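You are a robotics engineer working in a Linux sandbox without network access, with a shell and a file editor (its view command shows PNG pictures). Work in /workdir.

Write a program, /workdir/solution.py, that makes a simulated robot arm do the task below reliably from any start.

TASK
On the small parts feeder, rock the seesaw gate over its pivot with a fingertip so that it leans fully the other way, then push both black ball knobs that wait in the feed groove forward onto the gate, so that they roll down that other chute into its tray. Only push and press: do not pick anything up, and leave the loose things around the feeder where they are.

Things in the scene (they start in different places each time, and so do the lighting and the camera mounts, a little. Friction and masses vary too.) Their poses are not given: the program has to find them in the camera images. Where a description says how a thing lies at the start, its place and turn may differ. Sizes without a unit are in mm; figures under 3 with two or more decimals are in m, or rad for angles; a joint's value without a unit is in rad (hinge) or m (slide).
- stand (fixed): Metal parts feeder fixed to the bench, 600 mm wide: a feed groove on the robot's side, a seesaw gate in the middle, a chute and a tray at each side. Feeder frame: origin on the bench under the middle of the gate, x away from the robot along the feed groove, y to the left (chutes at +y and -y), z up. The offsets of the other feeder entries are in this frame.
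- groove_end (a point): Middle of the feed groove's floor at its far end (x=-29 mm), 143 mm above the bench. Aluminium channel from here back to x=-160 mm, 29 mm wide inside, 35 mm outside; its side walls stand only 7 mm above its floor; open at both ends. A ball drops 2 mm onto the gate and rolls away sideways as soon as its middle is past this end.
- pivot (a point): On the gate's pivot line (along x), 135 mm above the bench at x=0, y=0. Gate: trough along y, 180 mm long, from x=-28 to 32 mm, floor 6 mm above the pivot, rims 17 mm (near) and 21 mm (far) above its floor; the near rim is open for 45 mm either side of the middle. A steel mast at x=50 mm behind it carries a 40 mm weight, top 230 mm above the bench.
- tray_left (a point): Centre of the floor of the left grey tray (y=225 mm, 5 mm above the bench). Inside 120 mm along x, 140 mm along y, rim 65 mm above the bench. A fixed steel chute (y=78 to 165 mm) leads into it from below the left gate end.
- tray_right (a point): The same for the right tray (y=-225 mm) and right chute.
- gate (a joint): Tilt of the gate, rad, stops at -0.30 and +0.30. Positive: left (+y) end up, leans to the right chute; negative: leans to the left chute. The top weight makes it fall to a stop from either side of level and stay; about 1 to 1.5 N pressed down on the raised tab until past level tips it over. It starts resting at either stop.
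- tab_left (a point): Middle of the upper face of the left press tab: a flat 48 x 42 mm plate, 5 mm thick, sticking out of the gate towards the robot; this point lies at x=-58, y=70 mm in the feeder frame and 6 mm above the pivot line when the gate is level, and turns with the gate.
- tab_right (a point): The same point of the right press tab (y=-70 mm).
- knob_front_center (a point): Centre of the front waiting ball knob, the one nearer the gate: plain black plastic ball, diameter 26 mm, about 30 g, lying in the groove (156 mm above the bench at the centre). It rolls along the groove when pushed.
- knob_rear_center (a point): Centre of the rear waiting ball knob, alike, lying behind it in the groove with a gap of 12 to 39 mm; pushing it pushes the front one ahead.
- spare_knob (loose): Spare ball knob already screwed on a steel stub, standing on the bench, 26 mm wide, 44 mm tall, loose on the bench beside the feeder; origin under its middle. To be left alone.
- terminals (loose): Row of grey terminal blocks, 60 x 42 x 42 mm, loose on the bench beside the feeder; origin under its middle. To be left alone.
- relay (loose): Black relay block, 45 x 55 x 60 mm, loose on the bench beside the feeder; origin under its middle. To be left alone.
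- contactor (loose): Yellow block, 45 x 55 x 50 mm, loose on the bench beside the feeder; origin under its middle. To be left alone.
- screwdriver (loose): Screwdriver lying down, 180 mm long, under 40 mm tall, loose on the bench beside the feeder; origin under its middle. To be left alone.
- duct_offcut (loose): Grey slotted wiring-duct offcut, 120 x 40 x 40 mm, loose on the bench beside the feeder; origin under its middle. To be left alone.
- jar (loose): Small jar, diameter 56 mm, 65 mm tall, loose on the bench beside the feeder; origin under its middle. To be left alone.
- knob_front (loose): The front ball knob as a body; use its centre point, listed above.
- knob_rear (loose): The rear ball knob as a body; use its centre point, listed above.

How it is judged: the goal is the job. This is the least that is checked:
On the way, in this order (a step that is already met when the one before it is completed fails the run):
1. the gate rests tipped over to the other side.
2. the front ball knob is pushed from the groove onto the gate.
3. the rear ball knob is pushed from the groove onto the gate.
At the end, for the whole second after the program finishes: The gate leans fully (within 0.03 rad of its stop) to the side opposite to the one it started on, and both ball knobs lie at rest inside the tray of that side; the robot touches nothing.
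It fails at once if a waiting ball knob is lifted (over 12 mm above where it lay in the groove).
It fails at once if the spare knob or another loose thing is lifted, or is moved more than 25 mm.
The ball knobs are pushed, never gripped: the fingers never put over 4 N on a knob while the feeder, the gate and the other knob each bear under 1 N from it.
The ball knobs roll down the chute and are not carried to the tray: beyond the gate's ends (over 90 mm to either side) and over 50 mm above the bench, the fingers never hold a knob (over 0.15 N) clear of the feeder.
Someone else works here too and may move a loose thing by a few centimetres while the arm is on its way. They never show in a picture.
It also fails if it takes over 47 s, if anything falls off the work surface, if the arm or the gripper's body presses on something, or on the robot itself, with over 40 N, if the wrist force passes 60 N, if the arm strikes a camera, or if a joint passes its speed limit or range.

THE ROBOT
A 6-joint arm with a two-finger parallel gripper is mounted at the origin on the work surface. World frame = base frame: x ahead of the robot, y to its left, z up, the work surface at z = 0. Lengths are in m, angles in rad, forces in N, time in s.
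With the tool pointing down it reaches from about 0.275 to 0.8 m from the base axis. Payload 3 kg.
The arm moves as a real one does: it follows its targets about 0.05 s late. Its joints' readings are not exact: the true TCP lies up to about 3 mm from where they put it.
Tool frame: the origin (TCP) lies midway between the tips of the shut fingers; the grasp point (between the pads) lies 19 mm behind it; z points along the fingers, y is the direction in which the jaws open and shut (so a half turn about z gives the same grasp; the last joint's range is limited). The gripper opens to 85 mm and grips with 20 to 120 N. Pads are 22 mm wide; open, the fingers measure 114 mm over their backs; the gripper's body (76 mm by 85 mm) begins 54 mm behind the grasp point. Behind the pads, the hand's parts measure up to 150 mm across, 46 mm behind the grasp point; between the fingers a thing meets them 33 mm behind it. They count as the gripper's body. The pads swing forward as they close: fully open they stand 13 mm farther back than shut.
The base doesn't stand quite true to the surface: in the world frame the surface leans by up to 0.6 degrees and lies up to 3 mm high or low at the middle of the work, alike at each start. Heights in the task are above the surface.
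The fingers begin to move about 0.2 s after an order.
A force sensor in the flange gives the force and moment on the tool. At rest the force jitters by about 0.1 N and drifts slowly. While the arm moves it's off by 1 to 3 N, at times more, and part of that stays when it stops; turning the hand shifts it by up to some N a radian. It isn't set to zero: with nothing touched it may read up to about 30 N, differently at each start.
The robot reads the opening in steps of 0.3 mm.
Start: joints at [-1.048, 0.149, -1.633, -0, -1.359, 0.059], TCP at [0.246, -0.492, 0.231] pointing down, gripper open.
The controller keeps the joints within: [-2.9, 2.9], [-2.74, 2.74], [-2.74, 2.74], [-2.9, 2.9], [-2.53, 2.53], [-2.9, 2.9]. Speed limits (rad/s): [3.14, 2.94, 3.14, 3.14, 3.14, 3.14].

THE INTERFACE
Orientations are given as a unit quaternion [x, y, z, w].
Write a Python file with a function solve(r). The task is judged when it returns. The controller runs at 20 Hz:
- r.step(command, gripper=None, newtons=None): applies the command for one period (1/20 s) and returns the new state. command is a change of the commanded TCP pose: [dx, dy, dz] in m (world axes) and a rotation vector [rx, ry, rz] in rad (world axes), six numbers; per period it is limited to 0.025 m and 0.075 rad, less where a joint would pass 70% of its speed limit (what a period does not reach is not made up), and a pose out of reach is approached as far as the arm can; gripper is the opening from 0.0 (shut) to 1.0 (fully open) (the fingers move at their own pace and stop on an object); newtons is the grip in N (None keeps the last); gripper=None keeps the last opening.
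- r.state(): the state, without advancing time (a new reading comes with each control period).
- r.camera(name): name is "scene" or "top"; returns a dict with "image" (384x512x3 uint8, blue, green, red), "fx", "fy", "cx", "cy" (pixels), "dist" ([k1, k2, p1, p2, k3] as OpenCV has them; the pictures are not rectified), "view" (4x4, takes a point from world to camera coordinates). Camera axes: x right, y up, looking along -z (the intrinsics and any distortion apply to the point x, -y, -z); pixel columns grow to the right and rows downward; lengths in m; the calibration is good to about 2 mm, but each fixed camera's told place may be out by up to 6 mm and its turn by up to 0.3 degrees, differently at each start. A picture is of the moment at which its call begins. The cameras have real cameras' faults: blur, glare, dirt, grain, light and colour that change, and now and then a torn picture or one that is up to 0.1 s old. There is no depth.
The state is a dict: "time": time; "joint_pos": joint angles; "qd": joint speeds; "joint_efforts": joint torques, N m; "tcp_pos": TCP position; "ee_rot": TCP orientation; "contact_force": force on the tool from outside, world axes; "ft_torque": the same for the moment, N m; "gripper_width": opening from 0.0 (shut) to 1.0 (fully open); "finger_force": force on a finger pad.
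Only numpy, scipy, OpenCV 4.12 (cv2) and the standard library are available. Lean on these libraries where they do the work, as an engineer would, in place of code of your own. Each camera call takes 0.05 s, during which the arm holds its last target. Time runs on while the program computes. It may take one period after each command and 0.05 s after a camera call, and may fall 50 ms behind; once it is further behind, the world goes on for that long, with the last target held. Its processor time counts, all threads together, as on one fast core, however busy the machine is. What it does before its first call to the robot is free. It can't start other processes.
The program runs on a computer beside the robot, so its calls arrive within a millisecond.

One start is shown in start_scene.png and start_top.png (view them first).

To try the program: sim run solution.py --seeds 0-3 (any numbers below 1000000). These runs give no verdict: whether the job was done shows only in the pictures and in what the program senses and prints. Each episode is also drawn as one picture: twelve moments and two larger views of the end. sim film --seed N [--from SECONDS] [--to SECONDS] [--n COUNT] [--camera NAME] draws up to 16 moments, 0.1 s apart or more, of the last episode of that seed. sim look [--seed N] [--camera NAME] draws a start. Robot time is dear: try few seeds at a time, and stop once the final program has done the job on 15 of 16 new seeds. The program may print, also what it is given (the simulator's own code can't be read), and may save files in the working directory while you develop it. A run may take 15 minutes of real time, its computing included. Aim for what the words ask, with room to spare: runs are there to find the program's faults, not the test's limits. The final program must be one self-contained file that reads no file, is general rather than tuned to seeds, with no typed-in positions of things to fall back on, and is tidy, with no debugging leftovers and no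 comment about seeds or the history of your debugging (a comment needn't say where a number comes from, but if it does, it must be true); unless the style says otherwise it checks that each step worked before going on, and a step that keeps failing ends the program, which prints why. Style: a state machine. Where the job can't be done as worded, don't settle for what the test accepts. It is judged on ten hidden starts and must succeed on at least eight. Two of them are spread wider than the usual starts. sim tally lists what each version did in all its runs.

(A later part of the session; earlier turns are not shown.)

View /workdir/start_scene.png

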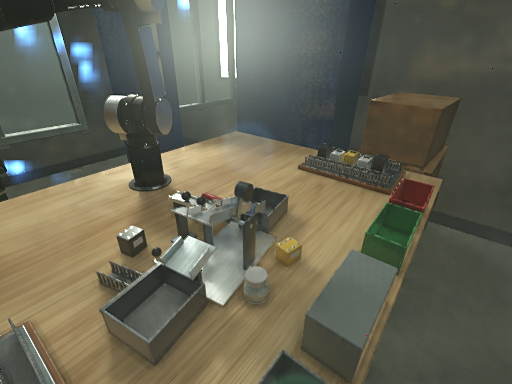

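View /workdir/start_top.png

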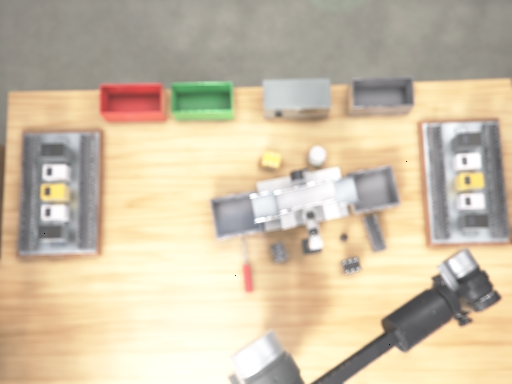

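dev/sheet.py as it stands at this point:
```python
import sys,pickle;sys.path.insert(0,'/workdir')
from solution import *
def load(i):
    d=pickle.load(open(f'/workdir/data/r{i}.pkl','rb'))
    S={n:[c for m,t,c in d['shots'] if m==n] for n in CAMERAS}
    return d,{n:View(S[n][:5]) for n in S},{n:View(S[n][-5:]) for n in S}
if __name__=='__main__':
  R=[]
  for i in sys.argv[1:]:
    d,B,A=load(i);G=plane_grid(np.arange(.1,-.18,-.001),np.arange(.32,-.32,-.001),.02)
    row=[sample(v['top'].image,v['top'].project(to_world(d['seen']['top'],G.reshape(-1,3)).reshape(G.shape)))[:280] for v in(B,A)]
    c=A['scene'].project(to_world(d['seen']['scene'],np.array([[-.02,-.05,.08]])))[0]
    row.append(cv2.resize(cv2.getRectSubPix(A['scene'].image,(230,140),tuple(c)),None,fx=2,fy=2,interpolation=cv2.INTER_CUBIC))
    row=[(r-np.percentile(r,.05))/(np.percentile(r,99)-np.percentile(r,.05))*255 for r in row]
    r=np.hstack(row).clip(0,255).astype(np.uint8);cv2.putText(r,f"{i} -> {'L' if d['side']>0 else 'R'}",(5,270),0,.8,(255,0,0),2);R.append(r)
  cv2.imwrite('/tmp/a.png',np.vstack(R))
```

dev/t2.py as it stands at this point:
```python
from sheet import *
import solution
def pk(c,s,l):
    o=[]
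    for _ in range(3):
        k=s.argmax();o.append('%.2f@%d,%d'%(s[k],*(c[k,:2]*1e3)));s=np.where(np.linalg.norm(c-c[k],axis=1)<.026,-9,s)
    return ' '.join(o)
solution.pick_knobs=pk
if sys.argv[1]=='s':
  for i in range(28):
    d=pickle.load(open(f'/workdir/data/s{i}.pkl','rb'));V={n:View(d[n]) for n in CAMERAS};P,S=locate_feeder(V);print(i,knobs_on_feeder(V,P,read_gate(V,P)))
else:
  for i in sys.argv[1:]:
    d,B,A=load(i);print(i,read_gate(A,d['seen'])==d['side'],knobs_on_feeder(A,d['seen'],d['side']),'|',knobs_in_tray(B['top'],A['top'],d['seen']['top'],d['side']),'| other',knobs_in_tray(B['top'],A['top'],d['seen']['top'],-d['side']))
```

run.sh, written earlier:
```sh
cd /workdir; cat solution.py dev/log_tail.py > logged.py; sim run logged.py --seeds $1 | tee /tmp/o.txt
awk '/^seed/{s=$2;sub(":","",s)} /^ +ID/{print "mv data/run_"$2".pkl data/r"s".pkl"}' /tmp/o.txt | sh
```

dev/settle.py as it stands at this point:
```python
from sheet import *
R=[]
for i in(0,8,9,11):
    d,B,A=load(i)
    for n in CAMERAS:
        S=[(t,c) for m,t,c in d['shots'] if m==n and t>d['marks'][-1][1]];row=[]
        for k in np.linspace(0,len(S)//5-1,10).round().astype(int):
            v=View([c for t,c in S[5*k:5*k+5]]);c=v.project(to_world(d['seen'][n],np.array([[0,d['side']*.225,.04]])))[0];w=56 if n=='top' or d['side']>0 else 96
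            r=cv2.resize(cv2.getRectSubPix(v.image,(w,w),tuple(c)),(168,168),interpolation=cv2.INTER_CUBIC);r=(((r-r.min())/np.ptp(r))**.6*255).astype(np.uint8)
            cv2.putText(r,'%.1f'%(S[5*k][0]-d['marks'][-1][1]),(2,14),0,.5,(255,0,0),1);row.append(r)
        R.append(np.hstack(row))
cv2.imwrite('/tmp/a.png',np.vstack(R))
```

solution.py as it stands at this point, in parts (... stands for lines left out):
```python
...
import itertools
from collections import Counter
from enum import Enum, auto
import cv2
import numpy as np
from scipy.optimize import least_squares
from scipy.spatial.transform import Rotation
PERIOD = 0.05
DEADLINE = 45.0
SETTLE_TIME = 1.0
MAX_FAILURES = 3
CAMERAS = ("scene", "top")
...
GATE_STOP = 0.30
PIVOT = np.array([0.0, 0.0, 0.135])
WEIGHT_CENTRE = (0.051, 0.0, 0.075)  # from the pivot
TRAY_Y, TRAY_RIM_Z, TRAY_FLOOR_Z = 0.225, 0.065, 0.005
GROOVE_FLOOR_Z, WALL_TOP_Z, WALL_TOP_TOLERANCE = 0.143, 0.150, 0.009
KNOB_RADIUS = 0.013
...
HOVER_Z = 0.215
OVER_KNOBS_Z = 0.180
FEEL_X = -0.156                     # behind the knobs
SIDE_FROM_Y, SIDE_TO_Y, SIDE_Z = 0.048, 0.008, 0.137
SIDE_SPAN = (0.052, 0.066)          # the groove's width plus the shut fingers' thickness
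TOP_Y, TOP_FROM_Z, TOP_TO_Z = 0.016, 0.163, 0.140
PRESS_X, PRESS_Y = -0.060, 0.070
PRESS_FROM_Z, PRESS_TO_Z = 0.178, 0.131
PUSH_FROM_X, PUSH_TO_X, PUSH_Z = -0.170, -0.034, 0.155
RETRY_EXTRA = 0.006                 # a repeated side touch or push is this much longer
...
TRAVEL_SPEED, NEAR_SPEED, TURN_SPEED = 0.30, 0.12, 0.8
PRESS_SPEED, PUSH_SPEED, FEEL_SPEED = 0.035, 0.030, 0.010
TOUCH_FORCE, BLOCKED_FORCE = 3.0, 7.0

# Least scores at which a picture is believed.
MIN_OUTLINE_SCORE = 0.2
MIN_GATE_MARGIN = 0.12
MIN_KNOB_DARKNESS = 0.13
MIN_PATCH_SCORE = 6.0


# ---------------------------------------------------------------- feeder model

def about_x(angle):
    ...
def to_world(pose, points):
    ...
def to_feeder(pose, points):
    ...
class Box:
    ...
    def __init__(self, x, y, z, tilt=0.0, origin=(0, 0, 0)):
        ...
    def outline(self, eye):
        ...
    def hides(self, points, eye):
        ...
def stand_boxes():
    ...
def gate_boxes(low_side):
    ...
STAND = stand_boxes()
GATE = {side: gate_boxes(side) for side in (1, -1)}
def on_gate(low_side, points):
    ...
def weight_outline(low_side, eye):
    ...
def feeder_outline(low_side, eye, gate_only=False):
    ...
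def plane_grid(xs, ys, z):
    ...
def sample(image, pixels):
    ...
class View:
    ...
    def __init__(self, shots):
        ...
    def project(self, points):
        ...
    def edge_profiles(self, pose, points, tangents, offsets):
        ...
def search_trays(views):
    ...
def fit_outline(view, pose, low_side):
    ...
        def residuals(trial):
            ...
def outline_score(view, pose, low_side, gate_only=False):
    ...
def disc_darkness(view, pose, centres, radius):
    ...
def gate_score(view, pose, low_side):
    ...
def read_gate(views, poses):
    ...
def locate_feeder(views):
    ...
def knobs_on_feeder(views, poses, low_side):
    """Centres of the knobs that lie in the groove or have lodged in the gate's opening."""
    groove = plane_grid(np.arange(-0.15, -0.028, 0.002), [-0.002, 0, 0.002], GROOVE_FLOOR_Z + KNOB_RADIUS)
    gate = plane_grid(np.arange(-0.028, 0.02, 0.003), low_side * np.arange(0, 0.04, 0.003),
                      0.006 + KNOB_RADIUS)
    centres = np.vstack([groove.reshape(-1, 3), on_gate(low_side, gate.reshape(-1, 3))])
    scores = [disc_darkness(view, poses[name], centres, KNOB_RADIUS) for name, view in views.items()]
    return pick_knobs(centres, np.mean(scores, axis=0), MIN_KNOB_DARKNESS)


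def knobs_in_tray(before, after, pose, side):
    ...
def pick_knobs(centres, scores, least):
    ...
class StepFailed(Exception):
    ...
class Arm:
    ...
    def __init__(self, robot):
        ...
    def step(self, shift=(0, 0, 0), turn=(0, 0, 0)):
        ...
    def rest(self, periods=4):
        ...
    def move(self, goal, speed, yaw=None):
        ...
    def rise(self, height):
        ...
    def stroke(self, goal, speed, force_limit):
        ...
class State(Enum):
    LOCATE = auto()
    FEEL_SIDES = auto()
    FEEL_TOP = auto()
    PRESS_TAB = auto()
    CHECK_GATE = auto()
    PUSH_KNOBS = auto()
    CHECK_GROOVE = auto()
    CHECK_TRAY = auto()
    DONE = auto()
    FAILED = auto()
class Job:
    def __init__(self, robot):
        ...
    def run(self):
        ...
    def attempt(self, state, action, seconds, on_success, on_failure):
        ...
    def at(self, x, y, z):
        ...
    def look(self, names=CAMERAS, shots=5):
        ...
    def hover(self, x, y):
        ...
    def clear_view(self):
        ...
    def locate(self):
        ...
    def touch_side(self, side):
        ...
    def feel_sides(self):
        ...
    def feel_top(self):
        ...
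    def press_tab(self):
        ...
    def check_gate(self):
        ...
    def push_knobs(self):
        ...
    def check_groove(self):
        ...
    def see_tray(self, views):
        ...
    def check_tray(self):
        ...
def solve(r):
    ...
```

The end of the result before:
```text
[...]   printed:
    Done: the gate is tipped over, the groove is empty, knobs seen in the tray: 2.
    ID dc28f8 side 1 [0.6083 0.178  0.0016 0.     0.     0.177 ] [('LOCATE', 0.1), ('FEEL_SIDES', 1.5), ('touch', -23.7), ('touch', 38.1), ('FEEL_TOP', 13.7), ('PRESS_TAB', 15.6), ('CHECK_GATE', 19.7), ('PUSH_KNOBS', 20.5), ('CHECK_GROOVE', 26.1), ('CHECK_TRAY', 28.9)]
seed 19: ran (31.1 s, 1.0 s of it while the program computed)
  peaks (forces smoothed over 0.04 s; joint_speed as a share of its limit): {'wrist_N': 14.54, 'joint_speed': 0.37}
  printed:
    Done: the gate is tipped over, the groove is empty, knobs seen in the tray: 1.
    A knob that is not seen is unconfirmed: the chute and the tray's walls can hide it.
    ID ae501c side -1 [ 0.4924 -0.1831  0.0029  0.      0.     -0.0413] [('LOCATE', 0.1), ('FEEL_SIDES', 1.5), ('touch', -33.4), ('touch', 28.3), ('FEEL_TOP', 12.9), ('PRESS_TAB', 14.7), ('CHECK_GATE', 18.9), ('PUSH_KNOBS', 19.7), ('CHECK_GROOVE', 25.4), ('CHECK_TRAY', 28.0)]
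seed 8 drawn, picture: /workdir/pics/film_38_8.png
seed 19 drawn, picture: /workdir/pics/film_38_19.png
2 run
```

```bash
cd /workdir; python3 -m pyflakes solution.py 2>/dev/null; sim run solution.py --seeds 100-105 | grep -v drawn; cat > dev/ends.py <<'E'
import sys,glob,cv2,numpy as np,os
R=[]
for i in sys.argv[1:]:
    a=cv2.imread(max(glob.glob(f'/workdir/pics/film_*_{i}.png'),key=os.path.getmtime))
    r=cv2.resize(np.hstack([a[810:1020,110:490],a[830:1040,630:1050]]),None,fx=2,fy=2,interpolation=cv2.INTER_CUBIC)[:,:]
    r=((r/255)**.75*255).astype(np.uint8);cv2.putText(r,i,(5,30),0,1,(255,0,0),2);R.append(r)
cv2.imwrite('/tmp/a.png',np.vstack(R))
E
python3 dev/ends.py 100 101 102; cp /tmp/a.png /tmp/b.png; python3 dev/ends.py 103 104 105
```

View /tmp/b.png

View /tmp/a.png

```text
seed 100: ran (31.36 s, 0.81 s of it while the program computed)
  peaks (forces smoothed over 0.04 s; joint_speed as a share of its limit): {'wrist_N': 14.16, 'joint_speed': 0.31}
  printed:
    Done: the gate is tipped over, the groove is empty, knobs seen in the tray: 1.
    A knob that is not seen is unconfirmed: the chute and the tray's walls can hide it.
seed 101: ran (31.23 s, 0.83 s of it while the program computed)
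  peaks (forces smoothed over 0.04 s; joint_speed as a share of its limit): {'wrist_N': 15.99, 'joint_speed': 0.35}
  printed:
    Done: the gate is tipped over, the groove is empty, knobs seen in the tray: 1.
    A knob that is not seen is unconfirmed: the chute and the tray's walls can hide it.
seed 102: ran (39.24 s, 0.84 s of it while the program computed)
  peaks (forces smoothed over 0.04 s; joint_speed as a share of its limit): {'wrist_N': 13.96, 'joint_speed': 0.38}
  printed:
    CHECK_GROOVE failed: a knob still lies in the groove or on the gate.
    CHECK_GROOVE failed: a knob still lies in the groove or on the gate.
    Stopped: no time is left for PUSH_KNOBS.
seed 103: ran (31.12 s, 0.77 s of it while the program computed)
  peaks (forces smoothed over 0.04 s; joint_speed as a share of its limit): {'wrist_N': 12.81, 'joint_speed': 0.29}
  printed:
    Done: the gate is tipped over, the groove is empty, knobs seen in the tray: 2.
seed 104: ran (31.52 s, 0.72 s of it while the program computed)
  peaks (forces smoothed over 0.04 s; joint_speed as a share of its limit): {'wrist_N': 11.94, 'joint_speed': 0.34}
  printed:
    Done: the gate is tipped over, the groove is empty, knobs seen in the tray: 2.
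seed 105: ran (31.27 s, 0.72 s of it while the program computed)
  peaks (forces smoothed over 0.04 s; joint_speed as a share of its limit): {'wrist_N': 14.38, 'joint_speed': 0.33}
  printed:
    Done: the gate is tipped over, the groove is empty, knobs seen in the tray: 1.
    A knob that is not seen is unconfirmed: the chute and the tray's walls can hide it.
6 run
```

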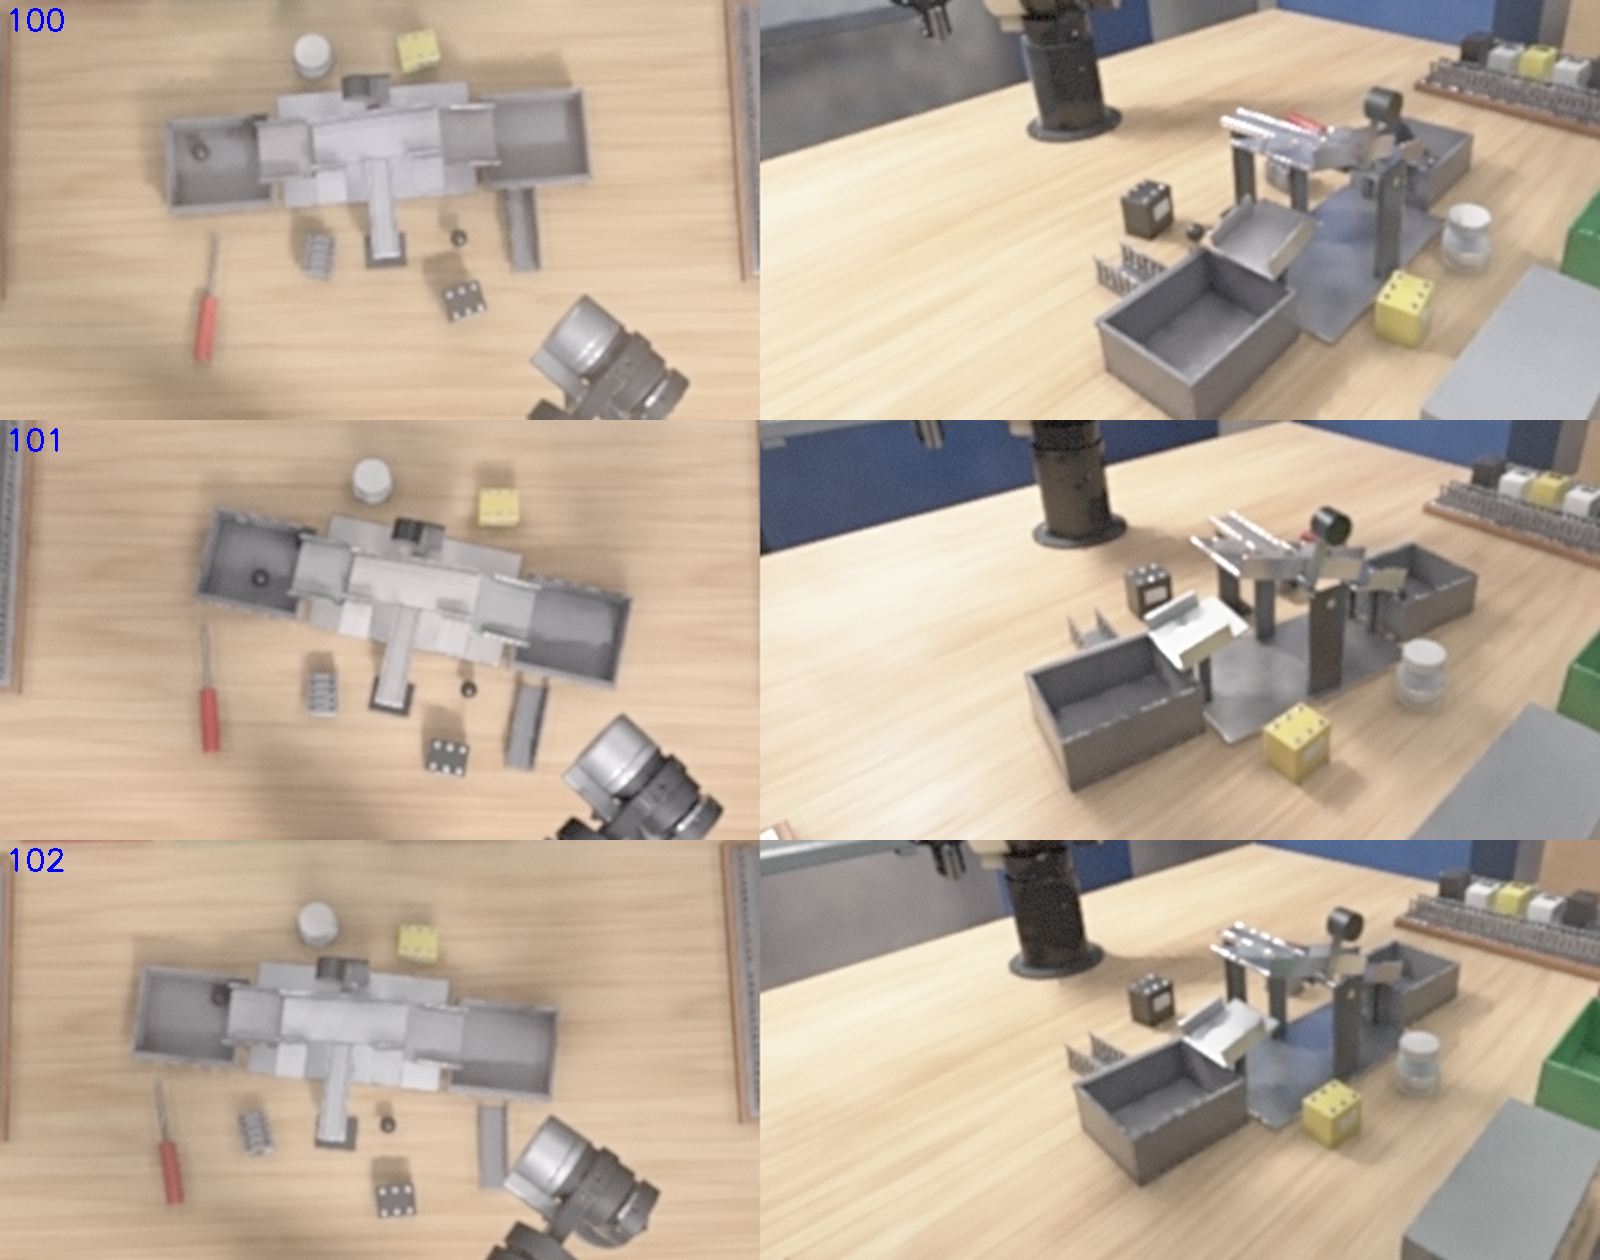

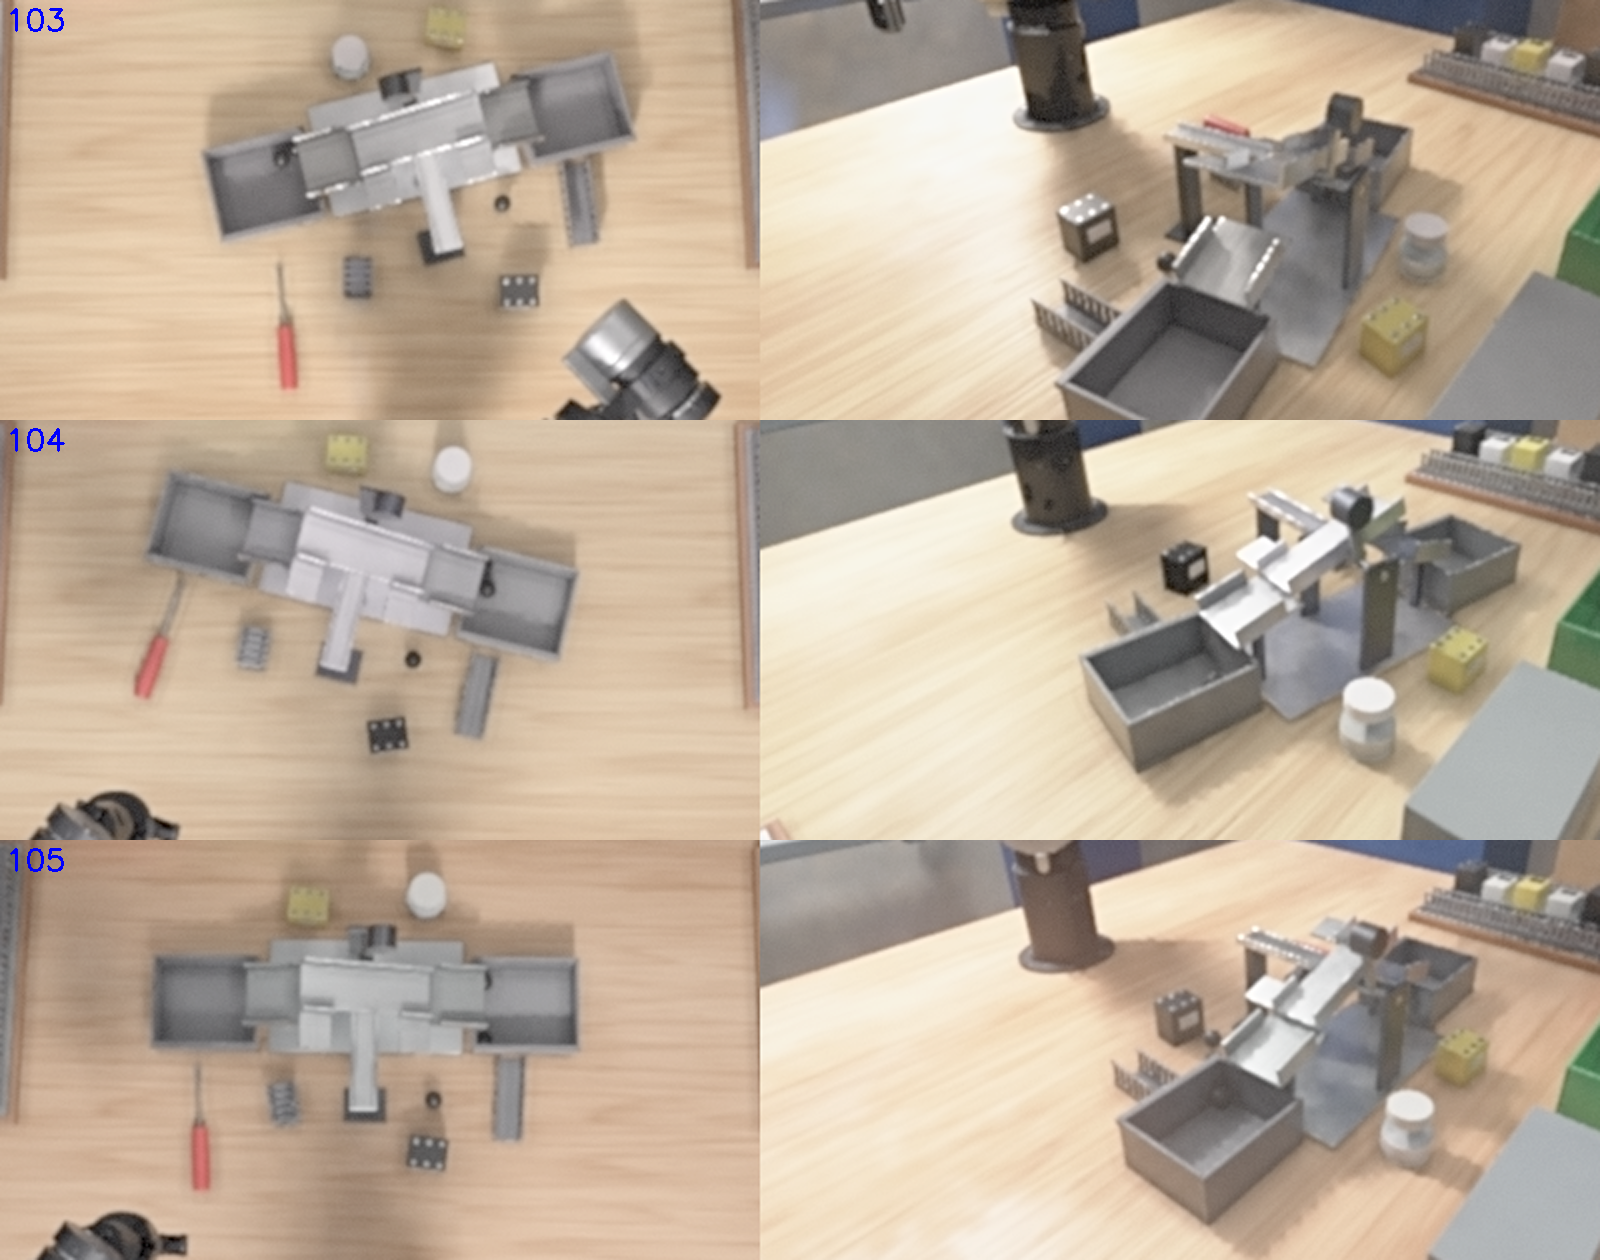

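```bash
cd /workdir; sh dev/run.sh 102 | cut -c1-120; cat > dev/t3.py <<'E'
from sheet import *
import solution
def lvl(v,p,c,r):
    w=to_world(p,c);rad=v.intrinsic[0,0]*r/np.linalg.norm(w-v.eye,axis=1);a=np.linspace(0,6.28,24)
    return np.median(sample(v.image,v.project(w)[:,None]+.6*rad[:,None,None]*np.c_[np.cos(a),np.sin(a)]).max(-1),axis=1)
def show(tag,V,P,s,n):
    solution.MIN_KNOB_DARKNESS=-9;k=np.array(knobs_on_feeder(V,P,s)[:n])
    print(tag,(k[:,:2]*1e3).round().ravel(),*[(m,disc_darkness(v,P[m],k,.013).round(2).tolist(),((lvl(v,P[m],k,.013)-np.percentile(v.image,1))/v.contrast).round(2).tolist()) for m,v in V.items()])
for i in(0,3,4,8,9,11,19,102):
    d,B,A=load(i);show(f'{i} full ',B,d['seen'],-d['side'],2);show(f'{i} empty',A,d['seen'],d['side'],1)
E
cd dev; python3 t3.py | sed -E 's/([0-9]\.[0-9]{2})[0-9]+/\1/g'; python3 sheet.py 102 19
```

View /tmp/a.png

```text
seed 102: ran (39.37 s, 0.97 s of it while the program computed)
  peaks (forces smoothed over 0.04 s; joint_speed as a share of its limit): {'wrist_N': 13.97, 'joint_speed': 0.38}
  printed:
    CHECK_GROOVE failed: a knob still lies in the groove or on the gate.
    CHECK_GROOVE failed: a knob still lies in the groove or on the gate.
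    Stopped: no time is left for PUSH_KNOBS.
    ID e24fb5 side 1 [ 0.5539  0.0379  0.0021  0.      0.     -0.1221] [('LOCATE', 0.1), ('FEEL_SIDES', 1.4), ('touch', 
seed 102 drawn, picture: /workdir/pics/film_45_102.png
1 run
0 full  [-100.   -2.  -54.    0.] ('scene', [0.72, 0.61], [0.14, 0.14]) ('top', [0.24, 0.25], [0.17, 0.16])
0 empty [-16. -40.] ('scene', [0.07], [0.64]) ('top', [-0.03], [0.89])
3 full  [-100.    2.  -56.   -2.] ('scene', [0.21, 0.26], [0.47, 0.41]) ('top', [0.21, 0.12], [0.18, 0.27])
3 empty [-28. -14.] ('scene', [0.14], [0.56]) ('top', [-0.08], [0.79])
4 full  [-108.    0.  -60.    0.] ('scene', [0.37, 0.1], [0.32, 0.31]) ('top', [0.27, 0.23], [0.19, 0.24])
4 empty [-118.   -2.] ('scene', [0.17], [0.88]) ('top', [-0.16], [1.08])
8 full  [-110.   -2.  -60.    0.] ('scene', [0.67, 0.53], [0.17, 0.2]) ('top', [0.22, 0.2], [0.18, 0.18])
8 empty [14. 43.] ('scene', [0.06], [0.42]) ('top', [-0.04], [0.83])
9 full  [-104.   -2.  -62.   -2.] ('scene', [0.8, 0.7], [0.23, 0.24]) ('top', [0.44, 0.29], [0.38, 0.46])
9 empty [-78.  -2.] ('scene', [0.07], [0.98]) ('top', [-0.0], [1.0])
11 full  [-102.   -2.  -60.    0.] ('scene', [0.43, 0.29], [0.12, 0.13]) ('top', [0.24, 0.22], [0.43, 0.32])
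11 empty [-124.    0.] ('scene', [0.18], [1.05]) ('top', [-0.01], [1.0])
19 full  [ -52.   -2. -110.    0.] ('scene', [0.56, 0.18], [0.24, 0.31]) ('top', [0.38, 0.38], [0.26, 0.25])
19 empty [-28. -43.] ('scene', [0.08], [0.75]) ('top', [-0.02], [0.83])
102 full  [-106.   -2.  -56.   -2.] ('scene', [0.77, 0.46], [0.15, 0.08]) ('top', [0.25, 0.26], [0.3, 0.28])
102 empty [-126.    0.] ('scene', [0.51], [0.64]) ('top', [-0.15], [1.01])
```

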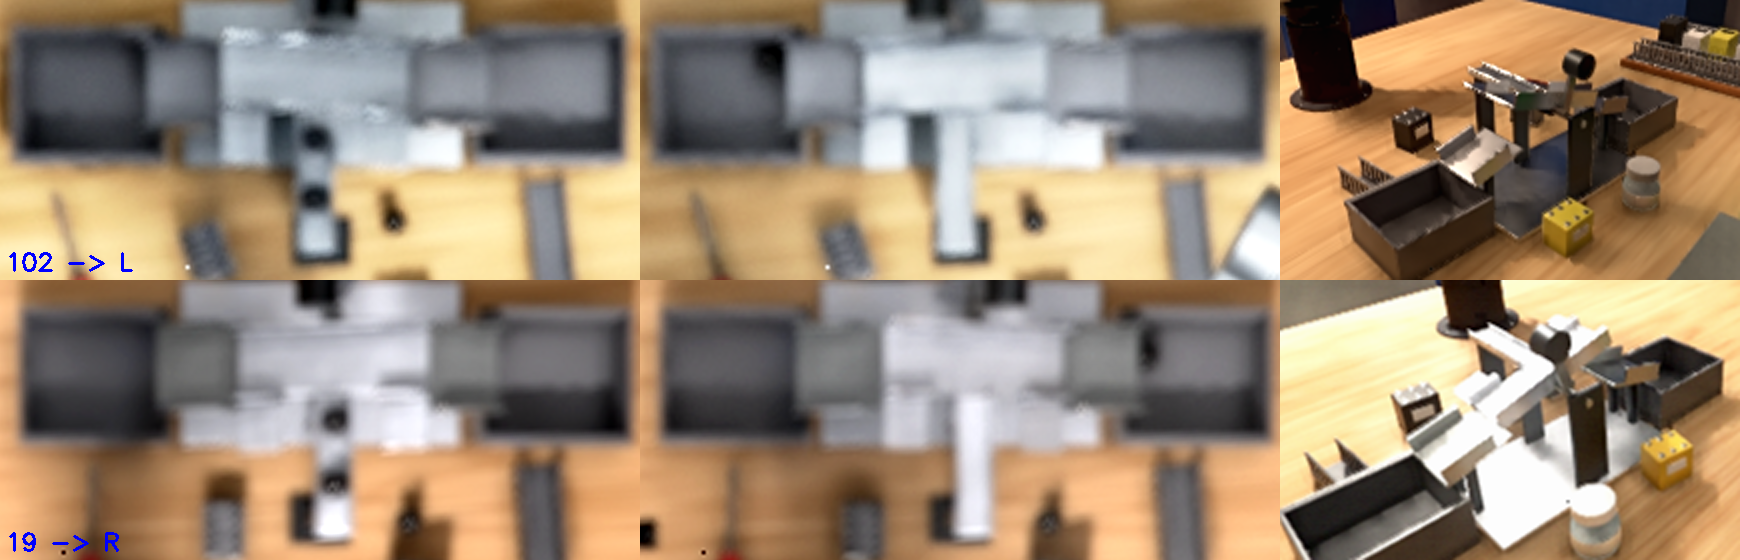

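```bash
cd /workdir; python3 - <<'E'
s=open('solution.py').read()
s=s.replace("    return pick_knobs(centres, np.mean(scores, axis=0), MIN_KNOB_DARKNESS)","    # Glints on the groove's walls can pass for a knob in one camera, so each one's vote is capped.\n    return pick_knobs(centres, np.minimum(scores, 0.2).mean(0), MIN_KNOB_DARKNESS)").replace("MIN_KNOB_DARKNESS = 0.13","MIN_KNOB_DARKNESS = 0.11")
open('solution.py','w').write(s)
E
cd dev; python3 t2.py s; python3 t2.py 0 3 4 8 9 11 19 102 | cut -c1-60; cd ..; sed -n '1,60p;/^# -* arm/,$p' solution.py
```

```text
0 0.20@-103,-2 0.20@-57,-2 -0.01@10,40
1 0.20@-109,-2 0.20@-63,-2 0.00@-31,0
2 0.20@-113,-2 0.18@-61,2 0.03@-13,5
3 0.20@-99,2 0.16@-57,2 -0.01@-7,37
4 0.20@-109,0 0.15@-59,-2 -0.03@-19,-22
5 0.20@-97,-2 0.20@-57,-2 0.04@16,28
6 0.20@-103,-2 0.20@-45,2 -0.00@-4,40
7 0.20@-109,-2 0.18@-47,0 -0.04@16,40
8 0.20@-109,-2 0.20@-57,0 0.00@-27,-42
9 0.20@-105,-2 0.20@-61,-2 0.02@-24,-40
10 0.20@-103,-2 0.20@-63,0 0.05@1,42
11 0.20@-101,-2 0.20@-59,0 0.03@-142,-2
12 0.20@-103,0 0.20@-59,0 0.01@16,31
13 0.20@-99,-2 0.20@-49,-2 -0.00@16,22
14 0.20@-113,0 0.20@-51,0 -0.02@-1,-42
15 0.20@-97,-2 0.20@-59,-2 0.06@-27,-28
16 0.20@-105,-2 0.20@-53,0 0.02@-13,-31
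17 0.20@-115,-2 0.20@-59,-2 -0.03@-10,14
18 0.20@-107,-2 0.20@-63,0 0.09@-24,31
19 0.20@-109,-2 0.20@-55,-2 -0.01@13,17
20 0.20@-101,-2 0.20@-51,-2 -0.00@1,42
21 0.20@-103,-2 0.12@-49,-2 -0.01@-22,-40
22 0.20@-101,0 0.20@-53,-2 0.04@-19,-11
23 0.20@-105,-2 0.20@-61,0 0.02@16,42
24 0.20@-111,0 0.20@-57,-2 0.00@16,42
25 0.20@-105,-2 0.19@-61,0 0.03@-22,42
26 0.20@-105,2 0.20@-57,-2 -0.02@-27,-42
27 0.20@-97,0 0.20@-49,0 0.05@-16,-8
0 True 0.02@-16,-40 -0.00@-51,-2 -0.01@-16,-14 | 11.94@28,-1
3 True 0.03@-27,-14 0.03@-27,-42 -0.02@-1,-31 | 11.11@-21,-2
4 True 0.00@-117,-2 0.00@-1,42 -0.04@-31,0 | 11.37@40,185 3.
8 True 0.01@13,42 0.00@4,8 -0.05@-10,31 | 8.57@46,183 7.97@-
9 True 0.03@-77,-2 0.00@-41,2 -0.00@-131,2 | 21.72@36,183 5.
11 True 0.08@-123,0 0.03@13,14 0.01@-13,22 | 4.80@48,187 4.0
19 True 0.03@-27,-42 0.01@-22,-17 -0.04@4,-17 | 26.39@28,-19
102 True 0.05@-109,-2 0.01@-10,8 -0.04@4,42 | 9.89@40,197 2.
"""Tip the feeder's seesaw gate over, then push both ball knobs onto it.

The feeder is found by fitting its outline to both cameras' pictures. Light touches on the
groove's sides and top then take out the cameras' and the arm's errors. All the work is done
with the tips of the shut fingers.

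States: LOCATE -> FEEL_SIDES -> FEEL_TOP -> PRESS_TAB -> CHECK_GATE -> PUSH_KNOBS
-> CHECK_GROOVE -> CHECK_TRAY -> DONE.
A failed check repeats its step; a step that keeps failing leads to FAILED.

A "side" is +1 for the feeder's left and -1 for its right. Lengths are in m unless marked.
"""
import itertools
from collections import Counter
from enum import Enum, auto

import cv2
import numpy as np
from scipy.optimize import least_squares
from scipy.spatial.transform import Rotation

PERIOD = 0.05
DEADLINE = 45.0
SETTLE_TIME = 1.0
MAX_FAILURES = 3
CAMERAS = ("scene", "top")

# The feeder, in its own frame.
GATE_STOP = 0.30
PIVOT = np.array([0.0, 0.0, 0.135])
WEIGHT_CENTRE = (0.051, 0.0, 0.075)  # from the pivot
TRAY_Y, TRAY_RIM_Z, TRAY_FLOOR_Z = 0.225, 0.065, 0.005
GROOVE_FLOOR_Z, WALL_TOP_Z, WALL_TOP_TOLERANCE = 0.143, 0.150, 0.009
KNOB_RADIUS = 0.013

# Fingertip waypoints, in the feeder frame.
HOVER_Z = 0.215
OVER_KNOBS_Z = 0.180
FEEL_X = -0.156                     # behind the knobs
SIDE_FROM_Y, SIDE_TO_Y, SIDE_Z = 0.048, 0.008, 0.137
SIDE_SPAN = (0.052, 0.066)          # the groove's width plus the shut fingers' thickness
TOP_Y, TOP_FROM_Z, TOP_TO_Z = 0.016, 0.163, 0.140
PRESS_X, PRESS_Y = -0.060, 0.070
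PRESS_FROM_Z, PRESS_TO_Z = 0.178, 0.131
PUSH_FROM_X, PUSH_TO_X, PUSH_Z = -0.170, -0.034, 0.155
RETRY_EXTRA = 0.006                 # a repeated side touch or push is this much longer

# Speeds (m/s, rad/s) and forces (N).
TRAVEL_SPEED, NEAR_SPEED, TURN_SPEED = 0.30, 0.12, 0.8
PRESS_SPEED, PUSH_SPEED, FEEL_SPEED = 0.035, 0.030, 0.010
TOUCH_FORCE, BLOCKED_FORCE = 3.0, 7.0

# Least scores at which a picture is believed.
MIN_OUTLINE_SCORE = 0.2
MIN_GATE_MARGIN = 0.12
MIN_KNOB_DARKNESS = 0.11
MIN_PATCH_SCORE = 6.0


# ---------------------------------------------------------------- feeder model
# ---------------------------------------------------------------- arm

class StepFailed(Exception):
    """A step did not have its effect; the message says what was found."""


class Arm:
    """Straight moves of the shut fingers, pointing down."""

    def __init__(self, robot):
        self.robot = robot
        self.rest(1)

    def step(self, shift=(0, 0, 0), turn=(0, 0, 0)):
        self.state = self.robot.step(np.r_[shift, turn], gripper=0.0, newtons=20)
        return np.asarray(self.state["contact_force"])

    def rest(self, periods=4):
        """Hold still, take up the measured pose as the target, and return the force at rest."""
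        forces = [self.step() for _ in range(periods)]
        self.position = np.array(self.state["tcp_pos"])
        self.rotation = Rotation.from_quat(self.state["ee_rot"])
        return np.mean(forces[-2:], axis=0)

    def move(self, goal, speed, yaw=None):
        """Move through free space with a smooth start and stop, at the given mean speed."""
        rotation = self.rotation if yaw is None else Rotation.from_euler("xz", [np.pi, yaw])
        shift, turn = goal - self.position, (rotation * self.rotation.inv()).as_rotvec()
        duration = max(np.linalg.norm(shift) / speed, np.linalg.norm(turn) / TURN_SPEED) + 0.1
        phases = np.linspace(0, np.pi, int(np.ceil(duration / PERIOD)) + 1)
        for share in -np.diff(np.cos(phases)) / 2:
            self.step(share * shift, share * turn)
        self.position, self.rotation = np.array(goal), rotation

    def rise(self, height):
        if self.position[2] < height - 0.010:
            self.move(np.r_[self.position[:2], height], NEAR_SPEED)

    def stroke(self, goal, speed, force_limit):
        """Creep to goal. Return None, or the place at which the opposing force passed the limit."""
        bias = self.rest()
        distance = np.linalg.norm(goal - self.position)
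        direction = (goal - self.position) / distance
        count = int(np.ceil(distance / (speed * PERIOD)))
        for _ in range(count):
            force = self.step(direction * distance / count)
            self.position += direction * distance / count
            if (bias - force) @ direction > force_limit:
                return np.array(self.state["tcp_pos"])
        return None


# ---------------------------------------------------------------- state machine

class State(Enum):
    LOCATE = auto()
    FEEL_SIDES = auto()
    FEEL_TOP = auto()
    PRESS_TAB = auto()
    CHECK_GATE = auto()
    PUSH_KNOBS = auto()
    CHECK_GROOVE = auto()
    CHECK_TRAY = auto()
    DONE = auto()
    FAILED = auto()


class Job:
    def __init__(self, robot):
        self.robot = robot
        self.arm = Arm(robot)
        self.failures = Counter()
        self.start_views = None     # per camera
        self.seen_poses = None      # the feeder's pose as each camera sees it
        self.pose = None            # the feeder's pose as the arm should take it
        self.side = None            # where the knobs are to go

    def run(self):
        # State: action, seconds that it needs, next state on success, next state on failure.
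        table = {
            State.LOCATE: (self.locate, 4, State.FEEL_SIDES, State.LOCATE),
            State.FEEL_SIDES: (self.feel_sides, 16, State.FEEL_TOP, State.FEEL_SIDES),
            State.FEEL_TOP: (self.feel_top, 5, State.PRESS_TAB, State.FEEL_TOP),
            State.PRESS_TAB: (self.press_tab, 6, State.CHECK_GATE, State.PRESS_TAB),
            State.CHECK_GATE: (self.check_gate, 4, State.PUSH_KNOBS, State.PRESS_TAB),
            State.PUSH_KNOBS: (self.push_knobs, 8, State.CHECK_GROOVE, State.PUSH_KNOBS),
            State.CHECK_GROOVE: (self.check_groove, 3.5, State.CHECK_TRAY, State.PUSH_KNOBS),
            State.CHECK_TRAY: (self.check_tray, 2.5, State.DONE, State.CHECK_TRAY),
        }
        state = State.LOCATE
        while state in table:
            state = self.attempt(state, *table[state])
        self.arm.rise(HOVER_Z)

    def attempt(self, state, action, seconds, on_success, on_failure):
        if self.robot.state()["time"] + seconds > DEADLINE:
            print(f"Stopped: no time is left for {state.name}.")
            return State.FAILED
        try:
            action()
            return on_success
        except StepFailed as failure:
            print(f"{state.name} failed: {failure}.")
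        self.failures[on_failure] += 1
        if self.failures[on_failure] < MAX_FAILURES:
            return on_failure
        print(f"Stopped: {on_failure.name} did not work in {MAX_FAILURES} tries.")
        return State.FAILED

    def at(self, x, y, z):
        return to_world(self.pose, [x, y, z])

    def look(self, names=CAMERAS, shots=5):
        return {name: View([self.robot.camera(name) for _ in range(shots)]) for name in names}

    def hover(self, x, y):
        self.arm.rise(HOVER_Z)
        self.arm.move(self.at(x, y, HOVER_Z), TRAVEL_SPEED, yaw=self.pose[5])

    def clear_view(self):
        """Swing the arm out of the cameras' way, away from the tray that is being filled."""
        bearing = np.arctan2(self.pose[1], self.pose[0]) - 0.8 * self.side
        self.arm.rise(HOVER_Z)
        self.arm.move(np.array([0.38 * np.cos(bearing), 0.38 * np.sin(bearing), 0.28]), TRAVEL_SPEED)
        self.arm.rest(2)

    def locate(self):
        self.start_views = self.look()
        self.seen_poses, scores = locate_feeder(self.start_views)
        trusted = {name: self.start_views[name] for name in CAMERAS if scores[name] > MIN_OUTLINE_SCORE}
        if not trusted:
            raise StepFailed("neither camera shows the feeder")
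        low_side = read_gate(trusted, self.seen_poses)
        if low_side is None:
            raise StepFailed("the pictures do not show which way the gate leans")
        self.side = -low_side
        nearness = [1 / np.linalg.norm(view.eye - self.seen_poses[name][:3]) for name, view in trusted.items()]
        self.pose = np.average([self.seen_poses[name] for name in trusted], axis=0, weights=nearness)
        self.pose[2:5] = 0          # it stands on the bench

    def touch_side(self, side):
        """Touch one side of the groove from outside; return the fingertips' y there."""
        start_y = side * (SIDE_FROM_Y + RETRY_EXTRA * self.failures[State.FEEL_SIDES])
        above, beside = self.at(FEEL_X, start_y, OVER_KNOBS_Z), self.at(FEEL_X, start_y, SIDE_Z)
        self.arm.move(above, NEAR_SPEED)
        contact = None
        if self.arm.stroke(beside, PRESS_SPEED, BLOCKED_FORCE) is None:
            contact = self.arm.stroke(self.at(FEEL_X, side * SIDE_TO_Y, SIDE_Z), FEEL_SPEED, TOUCH_FORCE)
            self.arm.move(beside, NEAR_SPEED)
        self.arm.move(above, NEAR_SPEED)
        if contact is None:
            raise StepFailed("the groove's side is not where the cameras put it")
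        return to_feeder(self.pose, contact)[1]

    def feel_sides(self):
        """Centre the feeder's pose between touches on the groove's two sides."""
        self.hover(FEEL_X, -SIDE_FROM_Y)
        self.arm.rest()
        right, left = self.touch_side(-1), self.touch_side(1)
        if not SIDE_SPAN[0] < left - right < SIDE_SPAN[1]:
            raise StepFailed(f"touches {(left - right) * 1000:.0f} mm apart do not fit the groove")
        self.pose[:3] = self.at(0, (left + right) / 2, 0)

    def feel_top(self):
        """Correct the feeder's height by touching the top of the groove's wall."""
        self.arm.move(self.at(FEEL_X, TOP_Y, TOP_FROM_Z), NEAR_SPEED)
        contact = self.arm.stroke(self.at(FEEL_X, TOP_Y, TOP_TO_Z), FEEL_SPEED, TOUCH_FORCE)
        if contact is None or abs(contact[2] - WALL_TOP_Z) > WALL_TOP_TOLERANCE:
            raise StepFailed("the top of the groove's wall is not at its height")
        self.pose[2] = contact[2] - WALL_TOP_Z

    def press_tab(self):
        """Press the raised tab well past level; the weight takes the gate on to its stop."""
        y = self.side * PRESS_Y
        self.hover(PRESS_X, y)
        self.arm.move(self.at(PRESS_X, y, PRESS_FROM_Z), NEAR_SPEED)
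        self.arm.stroke(self.at(PRESS_X, y, PRESS_TO_Z), PRESS_SPEED, BLOCKED_FORCE)
        self.arm.rest()
        self.arm.rise(HOVER_Z)

    def check_gate(self):
        self.hover(PUSH_FROM_X, 0)
        if read_gate(self.look(["scene"]), self.seen_poses) == self.side:
            return
        self.clear_view()
        if read_gate(self.look(), self.seen_poses) != self.side:
            raise StepFailed("the gate is not seen to lean the other way")

    def push_knobs(self):
        """Sweep the whole groove slowly: the rear knob drives the front one ahead of it."""
        end = PUSH_TO_X + RETRY_EXTRA * self.failures[State.PUSH_KNOBS]
        self.hover(PUSH_FROM_X, 0)
        self.arm.move(self.at(PUSH_FROM_X, 0, PUSH_Z), NEAR_SPEED)
        blocked = self.arm.stroke(self.at(end, 0, PUSH_Z), PUSH_SPEED, BLOCKED_FORCE)
        if blocked is not None:
            x = to_feeder(self.pose, blocked)[0]
            self.arm.move(self.at(x - 0.008, 0, PUSH_Z), NEAR_SPEED)
            raise StepFailed(f"the push was blocked at x = {x * 1000:.0f} mm")
        self.arm.rest()

    def check_groove(self):
        self.clear_view()
        if knobs_on_feeder(self.look(), self.seen_poses, self.side):
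            raise StepFailed("a knob still lies in the groove or on the gate")

    def see_tray(self, views):
        return knobs_in_tray(self.start_views["top"], views["top"], self.seen_poses["top"], self.side)

    def check_tray(self):
        """See that the gate has stayed put and that the knobs in view have come to rest."""
        earlier = self.see_tray(self.look(["top"]))
        self.arm.rest(round(SETTLE_TIME / PERIOD))
        views = self.look()
        knobs = self.see_tray(views)
        if read_gate(views, self.seen_poses) != self.side:
            raise StepFailed("the gate is no longer seen to lean to the filled tray")
        unmoved = sum(np.linalg.norm(a - b) < 0.005 for a in earlier for b in knobs)
        if unmoved < min(len(earlier), len(knobs)):
            raise StepFailed("a knob is not yet seen at rest")
        print(f"Done: the gate is tipped over, the groove is empty, knobs seen in the tray: {len(knobs)}.")
        if len(knobs) < 2:
            print("A knob that is not seen is unconfirmed: the chute and the tray's walls can hide it.")


def solve(r):
    cv2.setNumThreads(1)
    Job(r).run()
```

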